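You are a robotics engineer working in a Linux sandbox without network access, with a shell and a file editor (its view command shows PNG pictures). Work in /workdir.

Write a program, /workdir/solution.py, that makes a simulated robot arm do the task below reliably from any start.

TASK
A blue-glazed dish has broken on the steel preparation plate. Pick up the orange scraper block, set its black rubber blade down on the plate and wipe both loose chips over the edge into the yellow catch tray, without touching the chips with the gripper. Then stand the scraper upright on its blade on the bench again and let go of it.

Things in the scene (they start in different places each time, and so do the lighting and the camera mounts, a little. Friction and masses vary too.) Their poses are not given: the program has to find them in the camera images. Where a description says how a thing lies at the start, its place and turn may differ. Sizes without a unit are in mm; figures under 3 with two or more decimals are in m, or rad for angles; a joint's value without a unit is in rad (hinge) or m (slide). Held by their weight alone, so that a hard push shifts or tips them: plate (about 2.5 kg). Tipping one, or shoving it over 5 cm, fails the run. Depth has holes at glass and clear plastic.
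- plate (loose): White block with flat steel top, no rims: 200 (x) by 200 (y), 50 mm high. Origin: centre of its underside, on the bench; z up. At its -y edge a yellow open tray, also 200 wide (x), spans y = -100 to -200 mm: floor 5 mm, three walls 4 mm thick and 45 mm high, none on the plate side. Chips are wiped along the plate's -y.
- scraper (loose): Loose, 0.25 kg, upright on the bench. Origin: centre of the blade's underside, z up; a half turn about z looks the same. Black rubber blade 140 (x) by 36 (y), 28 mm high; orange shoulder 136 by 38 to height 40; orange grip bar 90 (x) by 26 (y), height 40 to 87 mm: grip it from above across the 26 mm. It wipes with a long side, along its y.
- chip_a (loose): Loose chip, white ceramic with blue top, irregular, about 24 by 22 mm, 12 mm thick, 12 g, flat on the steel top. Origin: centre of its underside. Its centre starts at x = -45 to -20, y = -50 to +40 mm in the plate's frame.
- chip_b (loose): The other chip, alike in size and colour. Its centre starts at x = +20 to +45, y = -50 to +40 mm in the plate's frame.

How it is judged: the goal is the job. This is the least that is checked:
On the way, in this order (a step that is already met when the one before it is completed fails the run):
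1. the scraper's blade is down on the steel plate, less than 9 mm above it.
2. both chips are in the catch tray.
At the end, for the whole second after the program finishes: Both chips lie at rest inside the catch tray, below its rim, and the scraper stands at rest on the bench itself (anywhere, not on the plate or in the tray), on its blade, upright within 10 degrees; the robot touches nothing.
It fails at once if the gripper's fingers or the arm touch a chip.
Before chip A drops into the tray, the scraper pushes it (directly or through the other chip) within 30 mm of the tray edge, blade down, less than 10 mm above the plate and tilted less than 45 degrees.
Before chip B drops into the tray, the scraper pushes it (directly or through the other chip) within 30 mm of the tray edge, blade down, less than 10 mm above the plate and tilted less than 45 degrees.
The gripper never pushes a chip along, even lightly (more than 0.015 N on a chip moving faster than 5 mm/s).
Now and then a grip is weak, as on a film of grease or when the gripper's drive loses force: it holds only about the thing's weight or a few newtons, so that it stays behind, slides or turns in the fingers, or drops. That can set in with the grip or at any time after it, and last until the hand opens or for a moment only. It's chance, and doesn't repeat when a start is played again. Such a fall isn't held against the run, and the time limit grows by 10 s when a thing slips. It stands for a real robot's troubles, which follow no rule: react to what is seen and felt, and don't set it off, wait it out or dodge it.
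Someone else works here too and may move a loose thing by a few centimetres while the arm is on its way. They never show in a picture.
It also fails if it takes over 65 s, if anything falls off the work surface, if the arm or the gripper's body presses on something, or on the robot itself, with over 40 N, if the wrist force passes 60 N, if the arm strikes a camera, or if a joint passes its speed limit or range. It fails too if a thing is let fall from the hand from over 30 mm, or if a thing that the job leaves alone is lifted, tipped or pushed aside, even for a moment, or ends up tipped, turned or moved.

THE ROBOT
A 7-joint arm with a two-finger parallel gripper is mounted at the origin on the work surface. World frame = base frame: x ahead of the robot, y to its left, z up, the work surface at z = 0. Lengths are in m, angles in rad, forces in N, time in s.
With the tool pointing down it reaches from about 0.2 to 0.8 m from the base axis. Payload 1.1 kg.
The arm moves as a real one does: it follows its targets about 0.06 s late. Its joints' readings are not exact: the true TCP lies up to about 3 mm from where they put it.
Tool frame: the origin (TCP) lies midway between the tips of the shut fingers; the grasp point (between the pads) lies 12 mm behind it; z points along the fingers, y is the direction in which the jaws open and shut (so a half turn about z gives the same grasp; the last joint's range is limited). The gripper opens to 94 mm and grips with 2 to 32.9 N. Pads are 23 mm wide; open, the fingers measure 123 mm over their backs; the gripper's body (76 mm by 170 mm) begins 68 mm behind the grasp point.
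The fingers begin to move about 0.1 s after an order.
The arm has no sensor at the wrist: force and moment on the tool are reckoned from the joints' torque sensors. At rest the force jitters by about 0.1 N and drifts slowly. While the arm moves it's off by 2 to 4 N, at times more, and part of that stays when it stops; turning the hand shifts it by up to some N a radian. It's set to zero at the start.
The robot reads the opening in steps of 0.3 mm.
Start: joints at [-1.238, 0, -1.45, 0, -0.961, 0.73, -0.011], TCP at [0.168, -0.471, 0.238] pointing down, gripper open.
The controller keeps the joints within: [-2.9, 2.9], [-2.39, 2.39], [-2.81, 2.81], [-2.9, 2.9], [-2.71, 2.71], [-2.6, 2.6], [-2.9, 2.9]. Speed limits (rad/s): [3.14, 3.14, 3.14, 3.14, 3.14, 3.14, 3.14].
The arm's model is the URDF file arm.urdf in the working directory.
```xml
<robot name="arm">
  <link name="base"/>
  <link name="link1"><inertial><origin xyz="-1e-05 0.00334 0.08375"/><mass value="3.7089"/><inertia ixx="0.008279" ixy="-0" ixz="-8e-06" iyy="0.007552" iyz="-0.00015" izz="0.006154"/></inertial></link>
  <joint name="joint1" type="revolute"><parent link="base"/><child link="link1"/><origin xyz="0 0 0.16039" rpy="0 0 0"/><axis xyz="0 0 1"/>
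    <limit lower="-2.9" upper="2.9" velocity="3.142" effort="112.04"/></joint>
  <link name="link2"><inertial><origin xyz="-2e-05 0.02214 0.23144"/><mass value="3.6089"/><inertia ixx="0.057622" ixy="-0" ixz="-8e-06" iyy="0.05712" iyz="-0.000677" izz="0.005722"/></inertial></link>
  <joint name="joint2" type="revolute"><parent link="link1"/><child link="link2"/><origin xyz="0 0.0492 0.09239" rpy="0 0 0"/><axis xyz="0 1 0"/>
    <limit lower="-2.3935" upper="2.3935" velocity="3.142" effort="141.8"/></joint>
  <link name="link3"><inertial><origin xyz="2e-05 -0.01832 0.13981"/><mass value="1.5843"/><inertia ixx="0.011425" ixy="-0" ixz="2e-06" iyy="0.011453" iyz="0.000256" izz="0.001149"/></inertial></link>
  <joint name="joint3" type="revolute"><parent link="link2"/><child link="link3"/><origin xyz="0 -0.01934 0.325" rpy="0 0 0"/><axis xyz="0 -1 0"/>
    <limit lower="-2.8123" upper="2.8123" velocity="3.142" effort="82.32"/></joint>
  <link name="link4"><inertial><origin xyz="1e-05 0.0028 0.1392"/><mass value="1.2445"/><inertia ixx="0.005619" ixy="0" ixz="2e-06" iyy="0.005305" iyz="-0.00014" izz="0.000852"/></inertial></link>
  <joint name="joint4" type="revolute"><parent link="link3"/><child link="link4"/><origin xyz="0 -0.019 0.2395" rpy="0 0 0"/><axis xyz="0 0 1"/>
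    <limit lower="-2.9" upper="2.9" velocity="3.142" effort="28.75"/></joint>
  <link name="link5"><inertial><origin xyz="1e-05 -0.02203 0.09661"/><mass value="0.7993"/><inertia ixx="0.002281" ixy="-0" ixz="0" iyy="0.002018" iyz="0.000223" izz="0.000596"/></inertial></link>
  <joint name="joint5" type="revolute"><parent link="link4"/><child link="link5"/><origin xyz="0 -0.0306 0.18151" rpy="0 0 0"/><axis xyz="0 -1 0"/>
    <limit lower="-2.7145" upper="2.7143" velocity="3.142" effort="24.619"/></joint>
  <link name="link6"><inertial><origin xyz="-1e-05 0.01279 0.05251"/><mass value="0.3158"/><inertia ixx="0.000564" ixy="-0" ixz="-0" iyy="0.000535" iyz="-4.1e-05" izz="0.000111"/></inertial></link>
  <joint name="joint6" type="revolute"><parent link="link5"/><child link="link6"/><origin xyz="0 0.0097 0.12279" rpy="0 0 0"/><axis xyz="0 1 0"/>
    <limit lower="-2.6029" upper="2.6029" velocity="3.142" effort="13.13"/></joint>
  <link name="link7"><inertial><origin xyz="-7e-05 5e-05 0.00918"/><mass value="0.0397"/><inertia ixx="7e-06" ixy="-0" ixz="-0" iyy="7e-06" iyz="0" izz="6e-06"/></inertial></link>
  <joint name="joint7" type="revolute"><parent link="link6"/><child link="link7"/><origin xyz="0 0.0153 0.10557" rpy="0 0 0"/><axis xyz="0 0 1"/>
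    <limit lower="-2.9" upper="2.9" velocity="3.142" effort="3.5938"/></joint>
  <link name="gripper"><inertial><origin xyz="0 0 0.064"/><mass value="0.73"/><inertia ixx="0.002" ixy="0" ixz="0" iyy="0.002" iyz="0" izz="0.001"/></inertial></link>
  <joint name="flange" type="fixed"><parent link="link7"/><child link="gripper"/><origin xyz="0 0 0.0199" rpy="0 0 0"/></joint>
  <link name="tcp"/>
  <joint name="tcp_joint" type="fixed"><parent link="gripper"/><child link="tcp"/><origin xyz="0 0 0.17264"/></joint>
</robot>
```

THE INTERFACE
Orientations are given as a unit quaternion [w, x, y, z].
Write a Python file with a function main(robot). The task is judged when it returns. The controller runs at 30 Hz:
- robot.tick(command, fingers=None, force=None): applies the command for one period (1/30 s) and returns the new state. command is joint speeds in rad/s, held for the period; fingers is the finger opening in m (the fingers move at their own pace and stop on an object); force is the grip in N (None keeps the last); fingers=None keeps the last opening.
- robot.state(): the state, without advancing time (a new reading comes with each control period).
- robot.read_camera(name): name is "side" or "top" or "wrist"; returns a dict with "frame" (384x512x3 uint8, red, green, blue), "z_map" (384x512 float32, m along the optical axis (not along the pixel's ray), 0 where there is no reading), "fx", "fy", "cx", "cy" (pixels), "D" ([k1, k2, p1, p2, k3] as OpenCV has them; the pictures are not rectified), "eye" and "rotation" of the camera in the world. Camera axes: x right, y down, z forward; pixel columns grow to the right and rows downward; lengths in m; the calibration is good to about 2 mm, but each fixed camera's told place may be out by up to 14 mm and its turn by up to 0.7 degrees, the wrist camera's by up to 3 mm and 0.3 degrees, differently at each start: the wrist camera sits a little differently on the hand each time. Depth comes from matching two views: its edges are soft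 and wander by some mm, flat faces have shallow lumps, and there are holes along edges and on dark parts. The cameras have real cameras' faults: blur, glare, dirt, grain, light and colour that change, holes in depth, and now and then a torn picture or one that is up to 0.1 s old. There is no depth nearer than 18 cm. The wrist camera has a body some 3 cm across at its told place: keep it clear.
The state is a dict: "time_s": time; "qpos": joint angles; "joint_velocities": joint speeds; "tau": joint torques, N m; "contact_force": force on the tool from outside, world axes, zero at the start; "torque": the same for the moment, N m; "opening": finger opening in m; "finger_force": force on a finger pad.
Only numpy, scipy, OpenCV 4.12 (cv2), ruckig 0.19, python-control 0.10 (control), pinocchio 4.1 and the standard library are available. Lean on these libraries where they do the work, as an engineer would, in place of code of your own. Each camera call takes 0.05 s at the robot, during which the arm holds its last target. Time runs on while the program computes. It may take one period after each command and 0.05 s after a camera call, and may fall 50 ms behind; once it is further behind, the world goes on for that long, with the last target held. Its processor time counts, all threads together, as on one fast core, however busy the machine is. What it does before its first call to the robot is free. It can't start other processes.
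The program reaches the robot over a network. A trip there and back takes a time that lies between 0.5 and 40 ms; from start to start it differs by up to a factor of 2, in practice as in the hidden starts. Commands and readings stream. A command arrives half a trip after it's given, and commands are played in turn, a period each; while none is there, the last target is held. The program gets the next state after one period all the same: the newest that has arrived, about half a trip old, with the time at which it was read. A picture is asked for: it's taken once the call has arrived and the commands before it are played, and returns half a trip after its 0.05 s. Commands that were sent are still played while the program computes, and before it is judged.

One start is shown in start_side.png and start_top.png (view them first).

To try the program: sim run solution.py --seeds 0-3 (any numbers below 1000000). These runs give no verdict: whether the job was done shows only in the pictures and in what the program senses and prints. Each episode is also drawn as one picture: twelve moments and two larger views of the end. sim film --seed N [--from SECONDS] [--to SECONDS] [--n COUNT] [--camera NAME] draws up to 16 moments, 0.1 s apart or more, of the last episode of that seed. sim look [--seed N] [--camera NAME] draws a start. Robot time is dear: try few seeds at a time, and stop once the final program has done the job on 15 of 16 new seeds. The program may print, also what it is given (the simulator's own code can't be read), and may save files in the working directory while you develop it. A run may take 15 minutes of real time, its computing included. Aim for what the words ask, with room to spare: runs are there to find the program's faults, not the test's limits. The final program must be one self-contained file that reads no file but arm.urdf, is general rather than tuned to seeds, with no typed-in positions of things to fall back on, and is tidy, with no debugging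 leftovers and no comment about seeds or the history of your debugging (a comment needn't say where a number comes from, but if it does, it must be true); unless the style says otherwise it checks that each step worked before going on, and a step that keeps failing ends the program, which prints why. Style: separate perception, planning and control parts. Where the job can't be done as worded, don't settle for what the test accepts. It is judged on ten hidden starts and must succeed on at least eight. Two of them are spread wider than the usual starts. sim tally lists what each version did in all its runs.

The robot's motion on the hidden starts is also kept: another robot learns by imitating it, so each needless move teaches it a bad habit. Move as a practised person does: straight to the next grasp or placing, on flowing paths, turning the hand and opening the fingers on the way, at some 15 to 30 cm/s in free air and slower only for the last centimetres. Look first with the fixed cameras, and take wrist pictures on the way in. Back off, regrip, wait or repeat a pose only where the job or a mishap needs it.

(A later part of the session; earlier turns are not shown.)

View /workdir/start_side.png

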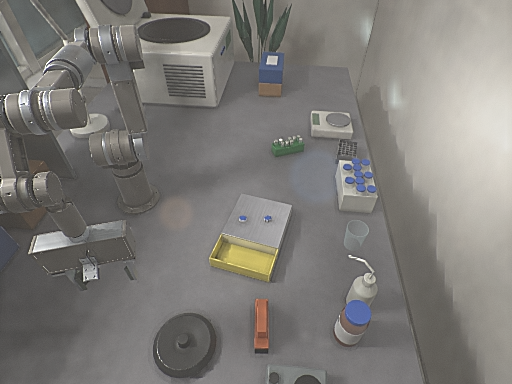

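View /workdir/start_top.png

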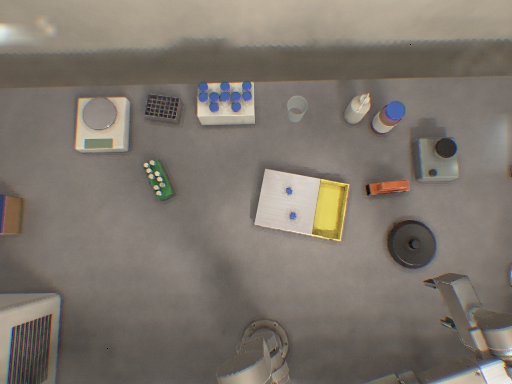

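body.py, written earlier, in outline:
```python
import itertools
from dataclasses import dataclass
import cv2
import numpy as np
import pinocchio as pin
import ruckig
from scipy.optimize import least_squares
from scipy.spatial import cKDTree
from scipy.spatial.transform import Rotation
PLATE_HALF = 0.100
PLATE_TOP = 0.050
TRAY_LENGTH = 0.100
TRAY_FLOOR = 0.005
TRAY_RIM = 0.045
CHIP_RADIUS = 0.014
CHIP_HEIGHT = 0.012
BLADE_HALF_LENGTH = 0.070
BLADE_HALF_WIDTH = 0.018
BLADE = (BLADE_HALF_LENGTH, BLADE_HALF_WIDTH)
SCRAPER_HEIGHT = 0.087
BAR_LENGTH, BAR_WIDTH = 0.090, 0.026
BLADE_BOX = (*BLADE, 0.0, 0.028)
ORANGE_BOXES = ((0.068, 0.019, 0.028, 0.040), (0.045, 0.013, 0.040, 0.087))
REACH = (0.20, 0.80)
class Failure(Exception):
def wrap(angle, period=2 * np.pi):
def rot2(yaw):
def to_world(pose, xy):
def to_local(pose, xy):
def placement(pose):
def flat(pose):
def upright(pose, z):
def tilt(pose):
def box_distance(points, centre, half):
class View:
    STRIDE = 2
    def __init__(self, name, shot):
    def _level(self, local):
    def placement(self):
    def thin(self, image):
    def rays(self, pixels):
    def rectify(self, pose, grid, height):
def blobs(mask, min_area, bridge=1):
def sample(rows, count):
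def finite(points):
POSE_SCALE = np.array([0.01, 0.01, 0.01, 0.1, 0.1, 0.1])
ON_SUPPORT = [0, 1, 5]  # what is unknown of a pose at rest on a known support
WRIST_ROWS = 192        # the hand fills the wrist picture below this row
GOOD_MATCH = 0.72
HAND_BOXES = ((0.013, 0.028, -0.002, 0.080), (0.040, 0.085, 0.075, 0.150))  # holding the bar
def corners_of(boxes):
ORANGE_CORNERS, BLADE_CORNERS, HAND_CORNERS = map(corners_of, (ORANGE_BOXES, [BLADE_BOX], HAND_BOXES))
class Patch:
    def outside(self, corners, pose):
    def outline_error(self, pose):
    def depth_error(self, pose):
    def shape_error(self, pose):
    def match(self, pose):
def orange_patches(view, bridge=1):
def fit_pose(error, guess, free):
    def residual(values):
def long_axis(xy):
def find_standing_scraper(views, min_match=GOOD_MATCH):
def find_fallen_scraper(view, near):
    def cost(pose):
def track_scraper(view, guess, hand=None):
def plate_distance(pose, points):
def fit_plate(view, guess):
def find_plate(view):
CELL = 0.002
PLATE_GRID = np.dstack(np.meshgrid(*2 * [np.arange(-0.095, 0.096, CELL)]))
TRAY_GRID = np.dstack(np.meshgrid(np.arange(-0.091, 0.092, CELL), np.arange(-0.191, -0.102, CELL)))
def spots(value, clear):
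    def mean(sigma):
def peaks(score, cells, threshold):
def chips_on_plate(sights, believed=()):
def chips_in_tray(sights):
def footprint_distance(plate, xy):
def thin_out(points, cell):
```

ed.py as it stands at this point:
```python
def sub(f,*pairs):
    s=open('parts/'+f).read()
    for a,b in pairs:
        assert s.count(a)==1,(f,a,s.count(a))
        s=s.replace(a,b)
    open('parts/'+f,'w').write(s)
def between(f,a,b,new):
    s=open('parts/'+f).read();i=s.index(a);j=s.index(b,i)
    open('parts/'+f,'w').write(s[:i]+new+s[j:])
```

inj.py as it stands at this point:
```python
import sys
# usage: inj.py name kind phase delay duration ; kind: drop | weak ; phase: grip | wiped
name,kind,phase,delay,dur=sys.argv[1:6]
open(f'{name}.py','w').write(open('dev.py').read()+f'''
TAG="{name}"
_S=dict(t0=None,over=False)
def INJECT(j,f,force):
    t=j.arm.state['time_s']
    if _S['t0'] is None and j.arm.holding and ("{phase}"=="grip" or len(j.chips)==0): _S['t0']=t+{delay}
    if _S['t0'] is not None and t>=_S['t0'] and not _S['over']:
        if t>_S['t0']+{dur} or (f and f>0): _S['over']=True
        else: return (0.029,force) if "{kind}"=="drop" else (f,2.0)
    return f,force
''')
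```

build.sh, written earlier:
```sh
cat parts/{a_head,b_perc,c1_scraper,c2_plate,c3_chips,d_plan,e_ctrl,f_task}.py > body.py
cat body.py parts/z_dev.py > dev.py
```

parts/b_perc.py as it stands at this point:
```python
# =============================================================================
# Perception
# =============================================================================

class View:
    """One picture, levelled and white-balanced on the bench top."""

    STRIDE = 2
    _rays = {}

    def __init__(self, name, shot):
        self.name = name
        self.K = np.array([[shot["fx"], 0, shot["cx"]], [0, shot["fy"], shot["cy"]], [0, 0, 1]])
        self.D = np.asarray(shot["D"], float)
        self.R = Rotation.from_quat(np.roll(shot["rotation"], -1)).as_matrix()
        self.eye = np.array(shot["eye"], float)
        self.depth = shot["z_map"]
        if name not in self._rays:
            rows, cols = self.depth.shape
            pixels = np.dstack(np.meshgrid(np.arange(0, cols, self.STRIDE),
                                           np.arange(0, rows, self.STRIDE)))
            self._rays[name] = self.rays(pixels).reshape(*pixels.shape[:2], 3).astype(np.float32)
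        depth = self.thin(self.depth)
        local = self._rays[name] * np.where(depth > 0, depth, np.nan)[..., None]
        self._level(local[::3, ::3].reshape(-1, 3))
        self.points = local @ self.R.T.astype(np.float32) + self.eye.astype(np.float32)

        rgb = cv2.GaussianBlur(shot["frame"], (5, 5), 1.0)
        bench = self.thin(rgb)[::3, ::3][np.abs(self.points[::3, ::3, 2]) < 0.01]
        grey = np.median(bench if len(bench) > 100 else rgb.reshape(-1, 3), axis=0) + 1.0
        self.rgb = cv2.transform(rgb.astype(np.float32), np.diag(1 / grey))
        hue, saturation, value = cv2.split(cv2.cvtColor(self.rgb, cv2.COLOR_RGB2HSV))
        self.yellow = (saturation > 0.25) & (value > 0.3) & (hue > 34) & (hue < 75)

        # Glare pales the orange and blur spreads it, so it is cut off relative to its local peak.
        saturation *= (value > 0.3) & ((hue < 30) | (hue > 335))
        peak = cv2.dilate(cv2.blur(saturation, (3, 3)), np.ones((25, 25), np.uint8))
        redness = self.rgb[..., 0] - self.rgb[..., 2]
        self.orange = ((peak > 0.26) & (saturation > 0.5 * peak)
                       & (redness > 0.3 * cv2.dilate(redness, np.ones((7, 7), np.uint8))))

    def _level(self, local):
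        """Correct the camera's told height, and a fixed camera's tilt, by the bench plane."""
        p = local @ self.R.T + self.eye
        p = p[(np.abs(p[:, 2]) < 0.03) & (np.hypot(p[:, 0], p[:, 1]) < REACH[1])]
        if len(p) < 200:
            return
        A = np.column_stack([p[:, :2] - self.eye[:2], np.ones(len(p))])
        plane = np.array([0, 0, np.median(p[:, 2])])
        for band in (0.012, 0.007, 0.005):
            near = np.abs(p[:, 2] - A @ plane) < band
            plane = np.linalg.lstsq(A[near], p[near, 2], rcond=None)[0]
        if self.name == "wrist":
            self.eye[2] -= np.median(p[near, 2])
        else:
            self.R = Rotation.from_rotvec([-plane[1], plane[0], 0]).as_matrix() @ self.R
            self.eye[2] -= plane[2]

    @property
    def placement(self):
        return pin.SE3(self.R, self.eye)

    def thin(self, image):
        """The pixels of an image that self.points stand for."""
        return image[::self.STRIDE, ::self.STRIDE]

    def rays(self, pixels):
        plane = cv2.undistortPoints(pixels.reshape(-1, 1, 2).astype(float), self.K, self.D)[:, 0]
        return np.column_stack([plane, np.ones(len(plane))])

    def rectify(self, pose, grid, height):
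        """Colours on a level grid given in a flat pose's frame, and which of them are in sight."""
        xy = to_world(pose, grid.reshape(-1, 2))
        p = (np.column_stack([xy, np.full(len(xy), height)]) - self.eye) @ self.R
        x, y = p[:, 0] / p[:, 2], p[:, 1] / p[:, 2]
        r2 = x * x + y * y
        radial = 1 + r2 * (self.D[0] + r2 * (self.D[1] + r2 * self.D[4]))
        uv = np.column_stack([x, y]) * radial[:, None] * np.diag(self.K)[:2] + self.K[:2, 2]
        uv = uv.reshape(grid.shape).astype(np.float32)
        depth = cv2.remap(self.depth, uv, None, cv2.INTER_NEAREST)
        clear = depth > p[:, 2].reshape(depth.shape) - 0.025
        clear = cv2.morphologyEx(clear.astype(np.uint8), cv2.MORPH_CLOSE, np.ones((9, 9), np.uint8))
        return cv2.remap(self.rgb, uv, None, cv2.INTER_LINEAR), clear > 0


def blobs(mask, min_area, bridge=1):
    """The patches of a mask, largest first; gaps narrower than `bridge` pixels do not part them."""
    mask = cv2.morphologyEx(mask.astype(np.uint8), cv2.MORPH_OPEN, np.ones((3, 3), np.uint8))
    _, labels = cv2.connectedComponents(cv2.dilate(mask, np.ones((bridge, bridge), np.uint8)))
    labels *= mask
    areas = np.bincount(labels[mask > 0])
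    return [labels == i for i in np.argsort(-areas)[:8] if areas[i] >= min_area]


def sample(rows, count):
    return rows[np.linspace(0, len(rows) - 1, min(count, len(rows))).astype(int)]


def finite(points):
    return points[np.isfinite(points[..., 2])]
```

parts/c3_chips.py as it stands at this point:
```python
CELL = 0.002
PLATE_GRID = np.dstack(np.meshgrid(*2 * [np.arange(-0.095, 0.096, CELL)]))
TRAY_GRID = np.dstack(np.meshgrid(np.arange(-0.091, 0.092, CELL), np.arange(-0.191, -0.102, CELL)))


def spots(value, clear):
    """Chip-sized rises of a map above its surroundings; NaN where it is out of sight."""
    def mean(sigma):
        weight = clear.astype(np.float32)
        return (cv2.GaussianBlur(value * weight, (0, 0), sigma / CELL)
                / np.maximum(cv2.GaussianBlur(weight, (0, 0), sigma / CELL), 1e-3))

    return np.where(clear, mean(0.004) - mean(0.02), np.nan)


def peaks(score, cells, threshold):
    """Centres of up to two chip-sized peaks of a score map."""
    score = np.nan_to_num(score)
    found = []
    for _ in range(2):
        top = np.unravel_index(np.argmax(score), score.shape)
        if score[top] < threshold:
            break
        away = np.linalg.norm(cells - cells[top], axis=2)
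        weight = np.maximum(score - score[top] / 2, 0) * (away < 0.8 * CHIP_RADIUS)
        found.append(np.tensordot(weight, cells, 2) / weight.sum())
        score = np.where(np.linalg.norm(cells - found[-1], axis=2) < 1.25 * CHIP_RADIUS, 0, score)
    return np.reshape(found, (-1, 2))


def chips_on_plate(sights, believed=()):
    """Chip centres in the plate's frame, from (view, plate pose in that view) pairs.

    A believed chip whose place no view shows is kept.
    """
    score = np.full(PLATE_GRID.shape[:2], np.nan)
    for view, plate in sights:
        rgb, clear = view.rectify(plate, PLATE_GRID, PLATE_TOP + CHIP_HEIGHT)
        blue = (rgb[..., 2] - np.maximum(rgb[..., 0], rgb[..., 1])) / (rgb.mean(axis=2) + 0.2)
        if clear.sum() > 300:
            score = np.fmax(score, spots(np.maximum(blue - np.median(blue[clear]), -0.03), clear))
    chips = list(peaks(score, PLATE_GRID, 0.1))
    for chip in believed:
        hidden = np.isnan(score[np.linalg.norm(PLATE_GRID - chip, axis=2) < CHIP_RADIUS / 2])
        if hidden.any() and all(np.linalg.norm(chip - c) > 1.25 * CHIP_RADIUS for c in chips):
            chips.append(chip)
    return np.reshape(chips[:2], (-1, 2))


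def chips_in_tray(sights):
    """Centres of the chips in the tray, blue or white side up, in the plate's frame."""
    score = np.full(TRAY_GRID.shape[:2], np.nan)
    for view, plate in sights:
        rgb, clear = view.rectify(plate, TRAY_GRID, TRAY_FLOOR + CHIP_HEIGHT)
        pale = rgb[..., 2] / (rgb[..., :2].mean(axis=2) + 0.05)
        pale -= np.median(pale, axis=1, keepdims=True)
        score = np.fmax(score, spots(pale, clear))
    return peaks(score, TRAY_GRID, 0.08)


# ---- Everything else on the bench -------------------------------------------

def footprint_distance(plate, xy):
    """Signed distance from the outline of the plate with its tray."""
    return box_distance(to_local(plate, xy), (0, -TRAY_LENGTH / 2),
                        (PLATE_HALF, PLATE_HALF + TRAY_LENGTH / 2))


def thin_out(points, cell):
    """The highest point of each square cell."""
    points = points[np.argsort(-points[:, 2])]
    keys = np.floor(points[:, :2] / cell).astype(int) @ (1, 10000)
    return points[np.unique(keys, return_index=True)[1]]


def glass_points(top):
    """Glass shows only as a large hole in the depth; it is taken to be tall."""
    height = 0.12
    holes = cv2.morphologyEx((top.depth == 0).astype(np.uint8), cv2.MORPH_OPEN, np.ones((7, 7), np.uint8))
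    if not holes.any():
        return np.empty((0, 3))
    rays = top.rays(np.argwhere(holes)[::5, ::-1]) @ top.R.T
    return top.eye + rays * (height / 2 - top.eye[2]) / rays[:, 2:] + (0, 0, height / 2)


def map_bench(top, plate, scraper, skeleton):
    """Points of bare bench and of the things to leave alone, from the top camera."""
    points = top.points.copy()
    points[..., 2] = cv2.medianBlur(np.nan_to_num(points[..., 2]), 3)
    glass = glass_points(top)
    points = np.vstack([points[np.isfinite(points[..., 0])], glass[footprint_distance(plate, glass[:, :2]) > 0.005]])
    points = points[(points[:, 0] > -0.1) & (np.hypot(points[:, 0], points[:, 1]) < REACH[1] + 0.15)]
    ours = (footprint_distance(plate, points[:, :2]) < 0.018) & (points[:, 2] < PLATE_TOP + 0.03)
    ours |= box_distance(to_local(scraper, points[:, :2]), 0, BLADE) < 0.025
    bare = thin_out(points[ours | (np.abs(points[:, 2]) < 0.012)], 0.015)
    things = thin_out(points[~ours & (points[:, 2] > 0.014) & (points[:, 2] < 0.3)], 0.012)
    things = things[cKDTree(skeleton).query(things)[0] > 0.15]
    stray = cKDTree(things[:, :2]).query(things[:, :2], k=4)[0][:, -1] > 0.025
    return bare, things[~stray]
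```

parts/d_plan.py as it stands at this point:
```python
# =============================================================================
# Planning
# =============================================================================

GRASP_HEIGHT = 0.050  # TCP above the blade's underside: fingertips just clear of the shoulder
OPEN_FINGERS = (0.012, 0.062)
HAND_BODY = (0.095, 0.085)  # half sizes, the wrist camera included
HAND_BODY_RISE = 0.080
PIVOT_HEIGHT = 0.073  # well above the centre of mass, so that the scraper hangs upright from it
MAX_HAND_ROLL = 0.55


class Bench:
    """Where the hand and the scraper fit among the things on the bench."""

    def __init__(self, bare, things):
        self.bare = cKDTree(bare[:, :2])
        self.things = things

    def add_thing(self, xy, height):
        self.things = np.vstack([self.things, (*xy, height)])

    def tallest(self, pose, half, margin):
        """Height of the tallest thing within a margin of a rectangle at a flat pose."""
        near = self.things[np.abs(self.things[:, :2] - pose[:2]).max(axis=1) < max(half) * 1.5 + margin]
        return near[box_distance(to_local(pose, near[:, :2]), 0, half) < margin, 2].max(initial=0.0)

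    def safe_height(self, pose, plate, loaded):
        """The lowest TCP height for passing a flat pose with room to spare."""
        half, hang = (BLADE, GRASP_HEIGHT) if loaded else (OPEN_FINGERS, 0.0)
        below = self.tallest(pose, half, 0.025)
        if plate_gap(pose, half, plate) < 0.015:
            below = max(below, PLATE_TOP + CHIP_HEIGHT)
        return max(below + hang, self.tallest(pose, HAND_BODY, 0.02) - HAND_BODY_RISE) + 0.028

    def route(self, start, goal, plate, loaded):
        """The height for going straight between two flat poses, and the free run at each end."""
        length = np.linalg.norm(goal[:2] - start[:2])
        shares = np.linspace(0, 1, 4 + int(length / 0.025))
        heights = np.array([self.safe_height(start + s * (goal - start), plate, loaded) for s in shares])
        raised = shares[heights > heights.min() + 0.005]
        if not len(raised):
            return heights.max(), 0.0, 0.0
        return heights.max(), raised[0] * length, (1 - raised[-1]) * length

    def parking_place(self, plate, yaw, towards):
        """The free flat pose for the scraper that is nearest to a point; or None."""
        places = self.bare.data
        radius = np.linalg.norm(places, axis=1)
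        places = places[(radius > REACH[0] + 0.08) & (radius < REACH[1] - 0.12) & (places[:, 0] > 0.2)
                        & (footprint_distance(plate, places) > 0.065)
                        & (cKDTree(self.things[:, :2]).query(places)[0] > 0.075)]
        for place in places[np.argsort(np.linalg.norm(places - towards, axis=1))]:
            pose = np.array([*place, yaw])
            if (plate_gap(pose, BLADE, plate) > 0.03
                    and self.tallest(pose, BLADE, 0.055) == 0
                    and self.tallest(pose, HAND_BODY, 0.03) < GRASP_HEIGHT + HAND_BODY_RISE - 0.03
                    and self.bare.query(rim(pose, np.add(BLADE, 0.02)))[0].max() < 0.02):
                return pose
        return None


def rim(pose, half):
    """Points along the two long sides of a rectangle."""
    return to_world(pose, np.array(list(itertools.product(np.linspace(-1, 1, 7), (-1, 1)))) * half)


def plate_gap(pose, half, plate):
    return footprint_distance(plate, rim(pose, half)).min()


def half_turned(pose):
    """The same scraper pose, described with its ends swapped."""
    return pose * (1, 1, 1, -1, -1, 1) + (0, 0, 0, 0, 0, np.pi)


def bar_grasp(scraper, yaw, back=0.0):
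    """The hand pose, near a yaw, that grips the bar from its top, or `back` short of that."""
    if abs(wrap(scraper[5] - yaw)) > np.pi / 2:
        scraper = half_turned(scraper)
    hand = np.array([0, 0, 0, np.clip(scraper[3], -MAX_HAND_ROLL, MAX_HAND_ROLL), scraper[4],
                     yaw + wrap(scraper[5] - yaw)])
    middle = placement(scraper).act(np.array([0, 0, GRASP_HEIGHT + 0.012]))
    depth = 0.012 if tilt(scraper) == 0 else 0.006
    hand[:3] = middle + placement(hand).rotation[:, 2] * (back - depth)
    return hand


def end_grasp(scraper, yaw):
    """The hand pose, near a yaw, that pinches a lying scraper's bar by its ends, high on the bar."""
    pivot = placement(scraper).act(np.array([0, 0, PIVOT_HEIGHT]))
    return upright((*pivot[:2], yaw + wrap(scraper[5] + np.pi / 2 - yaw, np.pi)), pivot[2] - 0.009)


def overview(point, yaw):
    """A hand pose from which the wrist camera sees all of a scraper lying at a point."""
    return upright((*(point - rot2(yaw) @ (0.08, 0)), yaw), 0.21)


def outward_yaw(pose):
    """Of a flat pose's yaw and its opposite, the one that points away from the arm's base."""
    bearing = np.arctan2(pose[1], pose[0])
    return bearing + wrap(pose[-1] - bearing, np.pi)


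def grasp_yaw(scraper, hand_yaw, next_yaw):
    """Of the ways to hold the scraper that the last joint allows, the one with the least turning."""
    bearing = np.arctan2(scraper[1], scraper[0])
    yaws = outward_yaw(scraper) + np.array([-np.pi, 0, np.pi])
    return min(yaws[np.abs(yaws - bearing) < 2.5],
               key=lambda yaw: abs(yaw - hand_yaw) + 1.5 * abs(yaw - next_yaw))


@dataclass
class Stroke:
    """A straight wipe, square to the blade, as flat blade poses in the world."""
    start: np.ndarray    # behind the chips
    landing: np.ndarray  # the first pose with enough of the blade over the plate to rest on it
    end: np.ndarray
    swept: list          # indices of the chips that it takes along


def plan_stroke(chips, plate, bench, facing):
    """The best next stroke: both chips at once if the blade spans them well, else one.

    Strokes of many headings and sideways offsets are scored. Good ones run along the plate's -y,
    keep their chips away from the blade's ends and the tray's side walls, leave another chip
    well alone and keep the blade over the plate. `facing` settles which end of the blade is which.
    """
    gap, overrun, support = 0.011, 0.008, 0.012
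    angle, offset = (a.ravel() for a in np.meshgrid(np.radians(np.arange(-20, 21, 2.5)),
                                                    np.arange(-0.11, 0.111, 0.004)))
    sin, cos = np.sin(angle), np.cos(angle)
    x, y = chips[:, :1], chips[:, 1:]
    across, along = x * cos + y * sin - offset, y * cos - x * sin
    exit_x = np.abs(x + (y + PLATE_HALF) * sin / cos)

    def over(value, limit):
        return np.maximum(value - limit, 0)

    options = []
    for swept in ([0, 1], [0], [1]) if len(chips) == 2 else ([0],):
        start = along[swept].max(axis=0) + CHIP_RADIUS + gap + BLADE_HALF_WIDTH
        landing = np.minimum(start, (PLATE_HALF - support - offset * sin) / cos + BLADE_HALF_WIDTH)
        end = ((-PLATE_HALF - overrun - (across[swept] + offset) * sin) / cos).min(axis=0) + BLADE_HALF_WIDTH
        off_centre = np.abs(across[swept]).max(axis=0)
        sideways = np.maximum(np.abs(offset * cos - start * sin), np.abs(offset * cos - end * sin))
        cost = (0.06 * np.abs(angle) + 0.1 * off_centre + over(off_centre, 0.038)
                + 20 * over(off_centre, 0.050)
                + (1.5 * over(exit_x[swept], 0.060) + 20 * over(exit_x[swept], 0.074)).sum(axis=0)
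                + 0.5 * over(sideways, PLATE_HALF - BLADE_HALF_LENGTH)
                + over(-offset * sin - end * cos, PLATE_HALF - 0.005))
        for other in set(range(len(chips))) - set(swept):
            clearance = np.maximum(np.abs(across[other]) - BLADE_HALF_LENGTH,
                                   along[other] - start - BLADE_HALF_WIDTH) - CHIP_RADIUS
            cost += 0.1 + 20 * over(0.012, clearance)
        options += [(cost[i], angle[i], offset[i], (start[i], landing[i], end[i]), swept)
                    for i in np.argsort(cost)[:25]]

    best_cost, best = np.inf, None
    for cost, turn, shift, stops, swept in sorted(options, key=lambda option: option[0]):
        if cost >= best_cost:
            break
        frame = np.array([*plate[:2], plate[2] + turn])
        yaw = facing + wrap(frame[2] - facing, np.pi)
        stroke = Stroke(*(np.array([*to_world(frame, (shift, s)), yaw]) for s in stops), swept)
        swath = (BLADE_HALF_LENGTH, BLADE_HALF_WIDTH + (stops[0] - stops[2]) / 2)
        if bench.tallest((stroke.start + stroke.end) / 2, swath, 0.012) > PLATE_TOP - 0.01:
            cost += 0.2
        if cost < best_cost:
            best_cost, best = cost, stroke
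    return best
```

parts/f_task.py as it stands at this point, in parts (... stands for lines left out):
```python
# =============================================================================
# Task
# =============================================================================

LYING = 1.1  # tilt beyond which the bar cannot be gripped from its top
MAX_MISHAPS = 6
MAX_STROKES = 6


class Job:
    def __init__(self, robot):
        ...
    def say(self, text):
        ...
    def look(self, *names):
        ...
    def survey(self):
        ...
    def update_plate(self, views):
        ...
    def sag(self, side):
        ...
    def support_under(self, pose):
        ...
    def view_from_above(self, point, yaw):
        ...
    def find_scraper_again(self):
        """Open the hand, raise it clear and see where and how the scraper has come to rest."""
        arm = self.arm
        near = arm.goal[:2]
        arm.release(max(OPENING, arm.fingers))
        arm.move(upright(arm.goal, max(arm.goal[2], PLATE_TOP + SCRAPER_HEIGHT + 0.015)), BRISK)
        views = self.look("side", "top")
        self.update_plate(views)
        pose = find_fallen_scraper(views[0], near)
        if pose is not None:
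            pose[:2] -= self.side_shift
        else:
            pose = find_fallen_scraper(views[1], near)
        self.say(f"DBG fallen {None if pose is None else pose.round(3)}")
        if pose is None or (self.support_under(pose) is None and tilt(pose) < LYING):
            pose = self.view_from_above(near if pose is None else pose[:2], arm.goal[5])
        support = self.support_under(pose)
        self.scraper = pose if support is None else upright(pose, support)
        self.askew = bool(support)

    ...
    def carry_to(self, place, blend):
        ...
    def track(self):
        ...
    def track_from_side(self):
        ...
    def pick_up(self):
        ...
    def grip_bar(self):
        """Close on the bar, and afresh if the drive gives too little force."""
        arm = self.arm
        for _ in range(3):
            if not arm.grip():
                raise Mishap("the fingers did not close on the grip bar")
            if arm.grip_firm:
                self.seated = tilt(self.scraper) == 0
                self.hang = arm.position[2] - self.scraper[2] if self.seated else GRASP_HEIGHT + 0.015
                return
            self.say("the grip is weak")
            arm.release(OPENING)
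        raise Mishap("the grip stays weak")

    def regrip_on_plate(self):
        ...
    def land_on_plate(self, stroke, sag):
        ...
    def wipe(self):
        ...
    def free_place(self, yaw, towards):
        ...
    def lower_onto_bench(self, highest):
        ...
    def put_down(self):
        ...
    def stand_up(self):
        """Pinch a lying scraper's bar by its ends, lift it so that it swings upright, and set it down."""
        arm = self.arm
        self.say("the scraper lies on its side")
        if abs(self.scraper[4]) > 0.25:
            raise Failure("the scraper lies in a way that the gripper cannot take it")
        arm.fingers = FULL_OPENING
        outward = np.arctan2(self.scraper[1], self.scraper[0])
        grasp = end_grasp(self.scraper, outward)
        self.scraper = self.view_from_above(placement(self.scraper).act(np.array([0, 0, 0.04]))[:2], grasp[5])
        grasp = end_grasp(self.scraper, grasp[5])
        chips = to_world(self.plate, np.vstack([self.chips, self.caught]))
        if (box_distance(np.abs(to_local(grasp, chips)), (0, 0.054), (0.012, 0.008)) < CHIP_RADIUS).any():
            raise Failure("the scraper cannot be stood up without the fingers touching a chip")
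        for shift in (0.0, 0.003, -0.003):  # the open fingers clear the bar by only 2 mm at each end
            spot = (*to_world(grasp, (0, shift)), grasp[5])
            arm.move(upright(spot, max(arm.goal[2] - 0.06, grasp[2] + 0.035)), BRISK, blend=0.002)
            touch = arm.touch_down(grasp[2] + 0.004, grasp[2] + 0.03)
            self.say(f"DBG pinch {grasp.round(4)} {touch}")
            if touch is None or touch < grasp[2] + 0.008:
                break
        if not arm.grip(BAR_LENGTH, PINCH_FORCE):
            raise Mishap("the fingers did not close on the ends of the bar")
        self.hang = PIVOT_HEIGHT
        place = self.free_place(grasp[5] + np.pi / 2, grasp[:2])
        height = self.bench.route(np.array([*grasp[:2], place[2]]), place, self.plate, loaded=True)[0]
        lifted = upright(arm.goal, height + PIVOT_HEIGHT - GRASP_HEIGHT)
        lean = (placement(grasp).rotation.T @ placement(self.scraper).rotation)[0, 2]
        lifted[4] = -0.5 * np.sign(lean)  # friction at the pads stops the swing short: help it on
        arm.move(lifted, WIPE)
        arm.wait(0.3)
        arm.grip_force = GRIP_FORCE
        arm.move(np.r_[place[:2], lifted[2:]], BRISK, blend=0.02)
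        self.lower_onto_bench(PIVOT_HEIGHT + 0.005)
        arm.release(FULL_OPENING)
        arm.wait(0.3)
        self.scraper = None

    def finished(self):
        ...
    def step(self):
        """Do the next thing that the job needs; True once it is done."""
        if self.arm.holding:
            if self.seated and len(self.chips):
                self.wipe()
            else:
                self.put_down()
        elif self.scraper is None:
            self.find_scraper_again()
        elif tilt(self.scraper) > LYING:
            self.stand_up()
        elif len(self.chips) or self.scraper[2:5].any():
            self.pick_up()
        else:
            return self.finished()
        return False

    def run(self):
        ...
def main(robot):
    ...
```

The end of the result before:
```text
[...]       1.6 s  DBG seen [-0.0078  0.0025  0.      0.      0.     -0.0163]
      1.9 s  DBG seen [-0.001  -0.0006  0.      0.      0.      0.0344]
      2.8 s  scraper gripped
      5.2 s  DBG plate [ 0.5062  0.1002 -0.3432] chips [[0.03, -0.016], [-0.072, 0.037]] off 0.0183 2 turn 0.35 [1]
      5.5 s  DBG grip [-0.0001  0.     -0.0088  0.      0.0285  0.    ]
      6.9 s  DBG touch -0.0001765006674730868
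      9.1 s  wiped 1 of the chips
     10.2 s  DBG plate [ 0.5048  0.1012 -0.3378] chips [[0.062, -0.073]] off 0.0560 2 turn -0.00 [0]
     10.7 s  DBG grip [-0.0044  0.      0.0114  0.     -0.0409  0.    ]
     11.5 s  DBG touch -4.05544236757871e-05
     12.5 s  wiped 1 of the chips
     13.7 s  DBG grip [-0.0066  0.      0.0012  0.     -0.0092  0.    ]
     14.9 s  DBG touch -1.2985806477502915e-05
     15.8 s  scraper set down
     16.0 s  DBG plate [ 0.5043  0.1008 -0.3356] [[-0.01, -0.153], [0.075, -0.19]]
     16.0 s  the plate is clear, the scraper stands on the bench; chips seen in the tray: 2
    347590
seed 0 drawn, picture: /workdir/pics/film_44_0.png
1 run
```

```bash
cd /workdir; sim film --seed 31 --from 4 --to 13.5 --n 12
```

View /workdir/pics/film_44_0.png

```text
picture: /workdir/pics/part_2_31.png
```

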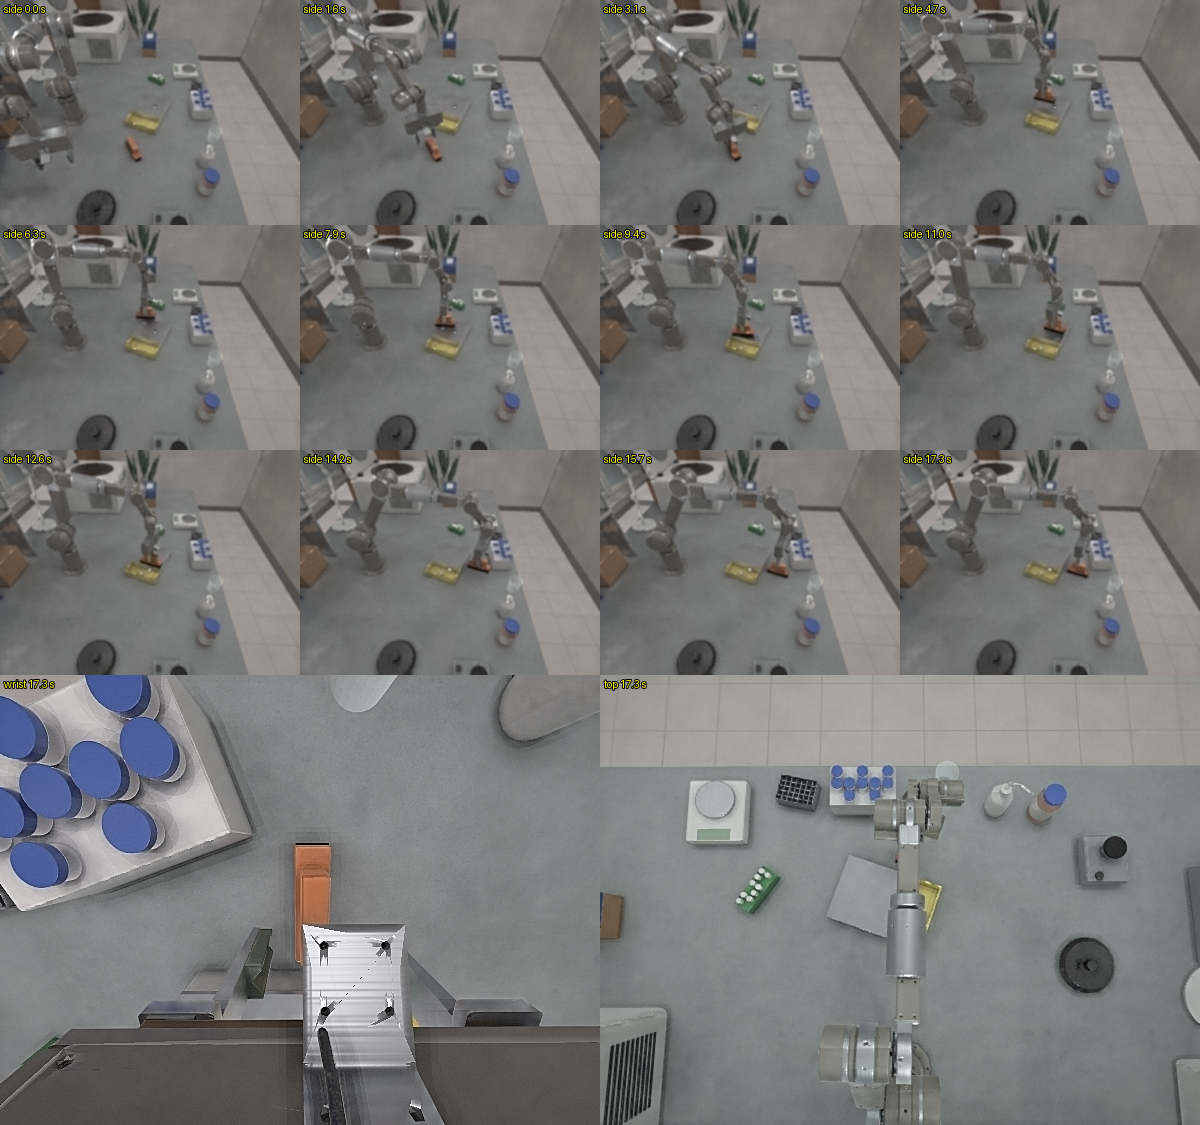

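```bash
cd /workdir; cat > t10.py <<'E'
import pickle,glob,sys
from body import *
import body
T=[]
for f in sorted(glob.glob('data/r_*.pkl'))+glob.glob('data/i2*.pkl'):
    log,pics=pickle.load(open(f,'rb'))[:2]
    V=[View(n,[p for p in pics if p[0]==n][-1][2]) for n in('side','top')];p0=find_plate(V[0])
    S=[(v,p) for v in V if (p:=fit_plate(v,p0)) is not None]
    pk=body.peaks;sc=[]
    body.peaks=lambda s,c,t:(sc.append(s),pk(s,c,t))[1];c=chips_in_tray(S);body.peaks=pk
    s=np.nan_to_num(sc[0]);vals=[round(float(s[np.linalg.norm(TRAY_GRID-k,axis=2)<.004].max()),2) for k in c]
    for k in c:s=np.where(np.linalg.norm(TRAY_GRID-k,axis=2)<.018,0,s)
    print(f,vals,'next',s.max().round(2))
    ims=[np.clip(v.rectify(p,TRAY_GRID,.017)[0][...,::-1]*110,0,255).astype('u1') for v,p in S]
    if len(ims)<2:ims.append(ims[0]*0)
    im=cv2.resize(np.vstack(ims),None,fx=4,fy=4)
    for k in c:cv2.circle(im,tuple(((k-TRAY_GRID[0,0])/CELL*4).astype(int)),26,(0,0,255))
    T.append(im)
while len(T)%4:T.append(T[0]*0)
cv2.imwrite('pics/a.png',np.vstack([np.hstack(T[i:i+4]) for i in range(0,len(T),4)]))
E
python3 t10.py
```

View /workdir/pics/a.png

View /workdir/pics/part_2_31.png

```text
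data/r_314975.pkl [0.27, 0.27] next 0.11
data/r_322887.pkl [0.39, 0.26] next 0.14
data/r_323491.pkl [0.81, 0.44] next 0.14
data/r_327908.pkl [0.81, 0.28] next 0.05
data/r_329538.pkl [0.81, 0.2] next 0.03
data/r_332749.pkl [0.36, 0.21] next 0.02
data/r_339698.pkl [0.27, 0.22] next 0.05
data/r_342594.pkl [0.71, 0.32] next 0.03
data/r_345931.pkl [0.51, 0.4] next 0.08
data/r_347590.pkl [0.23, 0.22] next 0.09
data/r_350507.pkl [0.38, 0.26] next 0.11
data/r_351107.pkl [0.25, 0.24] next 0.05
data/r_355087.pkl [0.38, 0.2] next 0.09
data/r_355940.pkl [0.69, 0.17] next 0.06
data/r_356925.pkl [0.86, 0.32] next 0.03
data/i2_347590.pkl [0.32, 0.2] next 0.17
```

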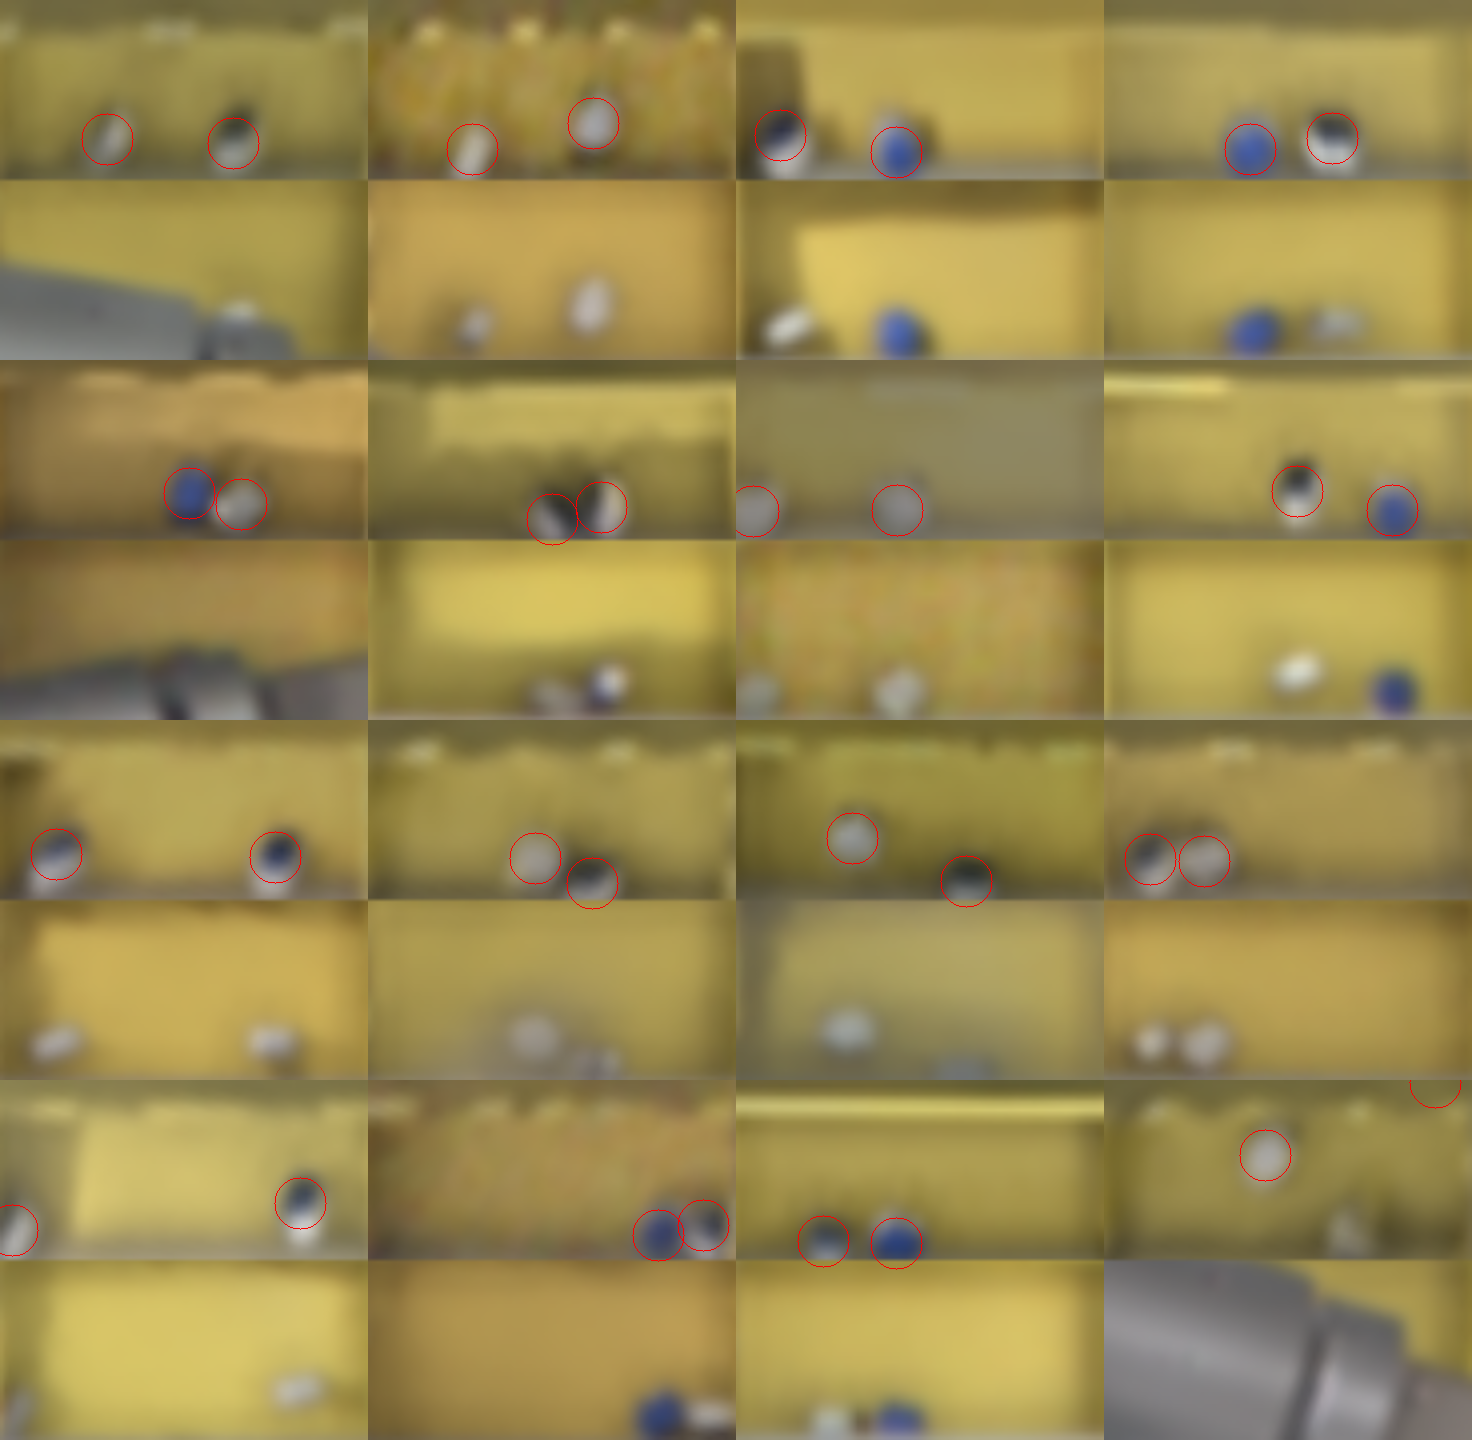

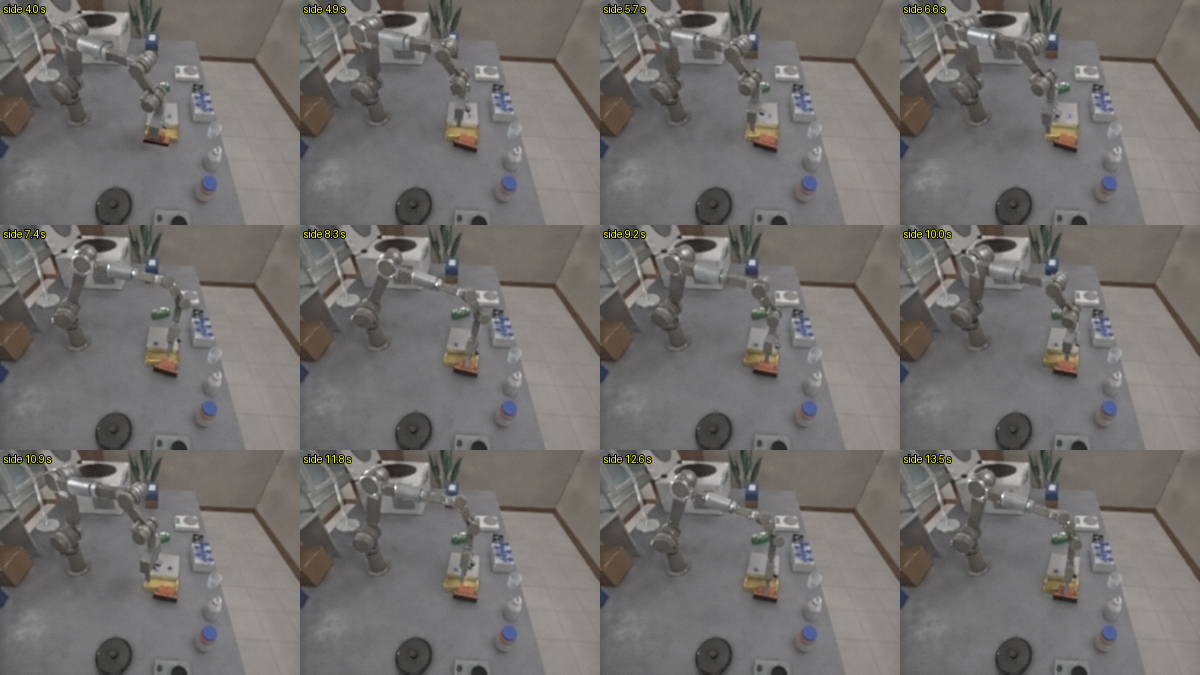

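```bash
cd /workdir; python3 - <<'E'
from ed import *
sub('b_perc.py',('''np.ones((9, 9), np.uint8))
''','''np.ones((9, 9), np.uint8))
        clear = cv2.erode(clear, np.ones((5, 5), np.uint8))
'''))
sub('c3_chips.py',('''        pale -= np.median(pale, axis=1, keepdims=True)
''','''        pale -= np.median(np.where(clear, pale, np.median(pale)), axis=1, keepdims=True)
'''),("TRAY_GRID, 0.08)","TRAY_GRID, 0.13)"))
sub('d_plan.py',('''        """The free flat pose for the scraper that is nearest to a point; or None."""''','''        """A free flat pose for the scraper, near a point and away from other things; or None."""'''),
('''                        & (footprint_distance(plate, places) > 0.065)
                        & (cKDTree(self.things[:, :2]).query(places)[0] > 0.075)]
        for place in places[np.argsort(np.linalg.norm(places - towards, axis=1))]:
''','''                        & (footprint_distance(plate, places) > 0.065)]
        room = cKDTree(self.things[:, :2]).query(places, distance_upper_bound=0.2)[0].clip(max=0.2)
        for place in places[np.argsort(np.linalg.norm(places - towards, axis=1) - room)]:
'''),("MAX_HAND_ROLL = 0.55\n",""),
('''    hand = np.array([0, 0, 0, np.clip(scraper[3], -MAX_HAND_ROLL, MAX_HAND_ROLL), scraper[4],
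                     yaw + wrap(scraper[5] - yaw)])
    middle = placement(scraper).act(np.array([0, 0, GRASP_HEIGHT + 0.012]))
    depth = 0.012 if tilt(scraper) == 0 else 0.006
    hand[:3] = middle + placement(hand).rotation[:, 2] * (back - depth)
    return hand
''','''    height = GRASP_HEIGHT + (0.006 if tilt(scraper) else 0.0)  # a tilted pose is less well known
    return np.r_[placement(scraper).act(np.array([0, 0, height + back])),
                 scraper[3:5], yaw + wrap(scraper[5] - yaw)]
'''))
sub('f_task.py',("LYING = 1.1  # tilt beyond which the bar cannot be gripped from its top","LYING = 0.5  # roll beyond which a finger does not fit under the bar's lower side"),
("and tilt(pose) < LYING)","and abs(pose[3]) < LYING)"),
("        elif tilt(self.scraper) > LYING:\n","""        elif abs(self.scraper[4]) > (0.3 if abs(self.scraper[3]) > LYING else 0.9):
            raise Failure("the scraper has fallen in a way that the gripper cannot take it")
        elif abs(self.scraper[3]) > LYING:
"""),
('''        if abs(self.scraper[4]) > 0.25:
            raise Failure("the scraper lies in a way that the gripper cannot take it")
''',''),
("            if arm.grip_firm:\n                self.seated","            if arm.grip_firm or tilt(self.scraper):\n                self.seated"))
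E
bash build.sh; python3 t10.py; python3 inj.py iF drop grip 1.0 0.06; sim run iF.py --seeds 31 | grep -v "DBG seen"; python3 inj.py iG drop wiped 0.55 0.2; sim run iG.py --seeds 25| grep -v "DBG seen"
cat dev.py > iH.py; cat >> iH.py <<'E'
TAG='iH'
_gb=Job.grip_bar;_n=[]
def gb(self):
    if _n: return _gb(self)
    _n.append(1);a=self.arm;a.run();g=a.goal.copy();g[2]+=.02;g[4]=.15;a.move(g,GENTLE);_gb(self);self.hang=.05;a.head_for(upright(g,.09),GENTLE)
Job.grip_bar=gb
E
sim run iH.py --seeds 25| grep -v "DBG seen"
```

```text
data/r_314975.pkl [0.27, 0.27] next 0.08
data/r_322887.pkl [0.39, 0.26] next 0.14
data/r_323491.pkl [0.81, 0.44] next 0.14
data/r_327908.pkl [0.81, 0.28] next 0.05
data/r_329538.pkl [0.81, 0.2] next 0.03
data/r_332749.pkl [0.36, 0.21] next 0.02
data/r_339698.pkl [0.27, 0.22] next 0.05
data/r_342594.pkl [0.71, 0.32] next 0.03
data/r_345931.pkl [0.51, 0.4] next 0.08
data/r_347590.pkl [0.23, 0.22] next 0.09
data/r_350507.pkl [0.38, 0.26] next 0.11
data/r_351107.pkl [0.25, 0.24] next 0.05
data/r_355087.pkl [0.38, 0.2] next 0.09
data/r_355940.pkl [0.69, 0.17] next 0.06
data/r_356925.pkl [0.86, 0.32] next 0.03
data/i2_347590.pkl [0.32, 0.16] next 0.07
seed 31: ran (43.22 s, 2.05 s of it while the program computed)
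  peaks (forces smoothed over 0.04 s; joint_speed as a share of its limit): {'wrist_N': 11.0, 'joint_speed': 0.52}; upsets: ['scraper was moved 18 mm at 1.2 s']
  printed:
      0.1 s  DBG [ 0.514 -0.364  0.     0.     0.     2.93 ] [ 0.58   0.046 -0.022] [[-0.044, -0.069], [0.04, -0.039]]
      2.9 s  scraper gripped
      4.6 s  the scraper slid out of the fingers
      4.9 s  DBG fallen [ 0.577 -0.229  0.014  0.945  0.006  2.899]
      4.9 s  the scraper lies on its side
      6.9 s  DBG fallen wrist [ 0.582 -0.228  0.012 -0.961  0.008 -0.253]
     10.4 s  DBG pinch [ 0.5976 -0.17    0.0448  0.      0.     -1.8235] None
     10.4 s  the fingers did not close on the ends of the bar
     11.4 s  DBG fallen [ 0.576 -0.231  0.125  1.035 -0.007  2.931]
     11.4 s  the scraper lies on its side
     12.6 s  DBG fallen wrist [ 0.665 -0.23   0.011  1.017 -0.009  3.132]
     16.3 s  DBG pinch [ 0.6664 -0.1677  0.0408  0.      0.     -1.5805] None
     17.3 s  the fingers did not close on the ends of the bar
     18.5 s  DBG fallen [ 0.663 -0.246  0.025  1.65   0.01  -3.087]
     18.5 s  the scraper lies on its side
     19.6 s  DBG fallen wrist [ 0.672 -0.245  0.015  1.539 -0.005 -3.045]
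     22.3 s  DBG pinch [ 0.6653 -0.172   0.0085  0.      0.     -1.4744] 0.027320878009205518
     23.6 s  DBG pinch [ 0.6653 -0.172   0.0085  0.      0.     -1.4744] 0.0279135873681369
     26.0 s  DBG pinch [ 0.6653 -0.172   0.0085  0.      0.     -1.4744] None
     30.1 s  DBG touch -0.002207899543114386
     31.5 s  DBG fallen [ 6.120e-01 -2.100e-01 -2.000e-03  1.300e-02 -1.200e-02 -3.063e+00]
     34.1 s  scraper gripped
     35.9 s  DBG plate [ 0.5742  0.0451 -0.0223] chips [[-0.046, -0.068], [0.039, -0.038]] off 0.0130 2 turn -0.00 [0, 1]
     36.0 s  DBG grip [ 0.0044  0.     -0.0043  0.     -0.0787  0.    ]
     36.9 s  DBG touch -7.007718681076303e-06
     38.2 s  wiped 2 of the chips
     39.6 s  DBG grip [ 0.0034  0.     -0.0076  0.     -0.0038  0.    ]
     40.8 s  DBG touch 2.7453787467643376e-05
     41.7 s  scraper set down
     41.9 s  DBG plate [ 0.5752  0.0453 -0.0135] [[-0.008, -0.111], [-0.084, -0.126]]
     41.9 s  the plate is clear, the scraper stands on the bench; chips seen in the tray: 2
    339698
seed 31 drawn, picture: /workdir/pics/film_45_31.png
1 run
seed 25: ran (16.12 s, 0.51 s of it while the program computed)
  peaks (forces smoothed over 0.04 s; joint_speed as a share of its limit): {'wrist_N': 10.35, 'joint_speed': 0.4}
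  printed:
      0.1 s  DBG [ 0.417 -0.468  0.     0.     0.    -2.607] [ 0.443 -0.119 -0.095] [[0.036, 0.0], [-0.042, -0.049]]
      2.8 s  scraper gripped
      4.9 s  DBG plate [ 0.4415 -0.1165 -0.0934] chips [[-0.042, -0.049], [0.036, -0.0]] off 0.0020 2 turn 0.00 [0, 1]
      4.9 s  DBG grip [-0.0042  0.      0.0029  0.      0.015   0.    ]
      5.8 s  DBG touch 1.0239881937421091e-05
      7.5 s  wiped 2 of the chips
      8.9 s  the scraper slid out of the fingers
      9.2 s  DBG fallen [ 0.413 -0.195  0.047 -0.065  0.031  2.809]
     11.3 s  scraper gripped
     12.6 s  DBG grip [ 0.0079  0.      0.0004  0.     -0.0193  0.    ]
     13.7 s  DBG touch -6.903670501200165e-05
     14.6 s  scraper set down
     14.8 s  DBG plate [ 0.442  -0.1167 -0.1044] [[0.006, -0.15], [0.018, -0.111]]
     14.8 s  the plate is clear, the scraper stands on the bench; chips seen in the tray: 2
    329538
seed 25 drawn, picture: /workdir/pics/film_46_25.png
1 run
seed 25: ran (14.34 s, 0.22 s of it while the program computed)
  peaks (forces smoothed over 0.04 s; joint_speed as a share of its limit): {'wrist_N': 12.85, 'joint_speed': 0.4}
  printed:
      0.1 s  DBG [ 0.417 -0.468  0.     0.     0.    -2.607] [ 0.443 -0.119 -0.095] [[0.036, 0.0], [-0.042, -0.049]]
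      3.4 s  scraper gripped
      5.6 s  DBG plate [ 0.4413 -0.1163 -0.091 ] chips [[-0.041, -0.049], [0.036, 0.001]] off 0.0034 2 turn -0.00 [0, 1]
      5.6 s  DBG grip [ 0.0085  0.     -0.0203  0.     -0.1525  0.    ]
      6.4 s  DBG touch 0.029770786256987147
      6.4 s  gripping afresh on the plate
      9.5 s  wiped 2 of the chips
     10.8 s  DBG grip [ 0.0088  0.      0.0003  0.     -0.0457  0.    ]
     12.0 s  DBG touch -0.00010912469732328456
     12.8 s  scraper set down
     13.0 s  DBG plate [ 0.4412 -0.1158 -0.0966] [[-0.002, -0.122], [-0.069, -0.115]]
     13.0 s  the plate is clear, the scraper stands on the bench; chips seen in the tray: 2
    329538
seed 25 drawn, picture: /workdir/pics/film_47_25.png
1 run
```

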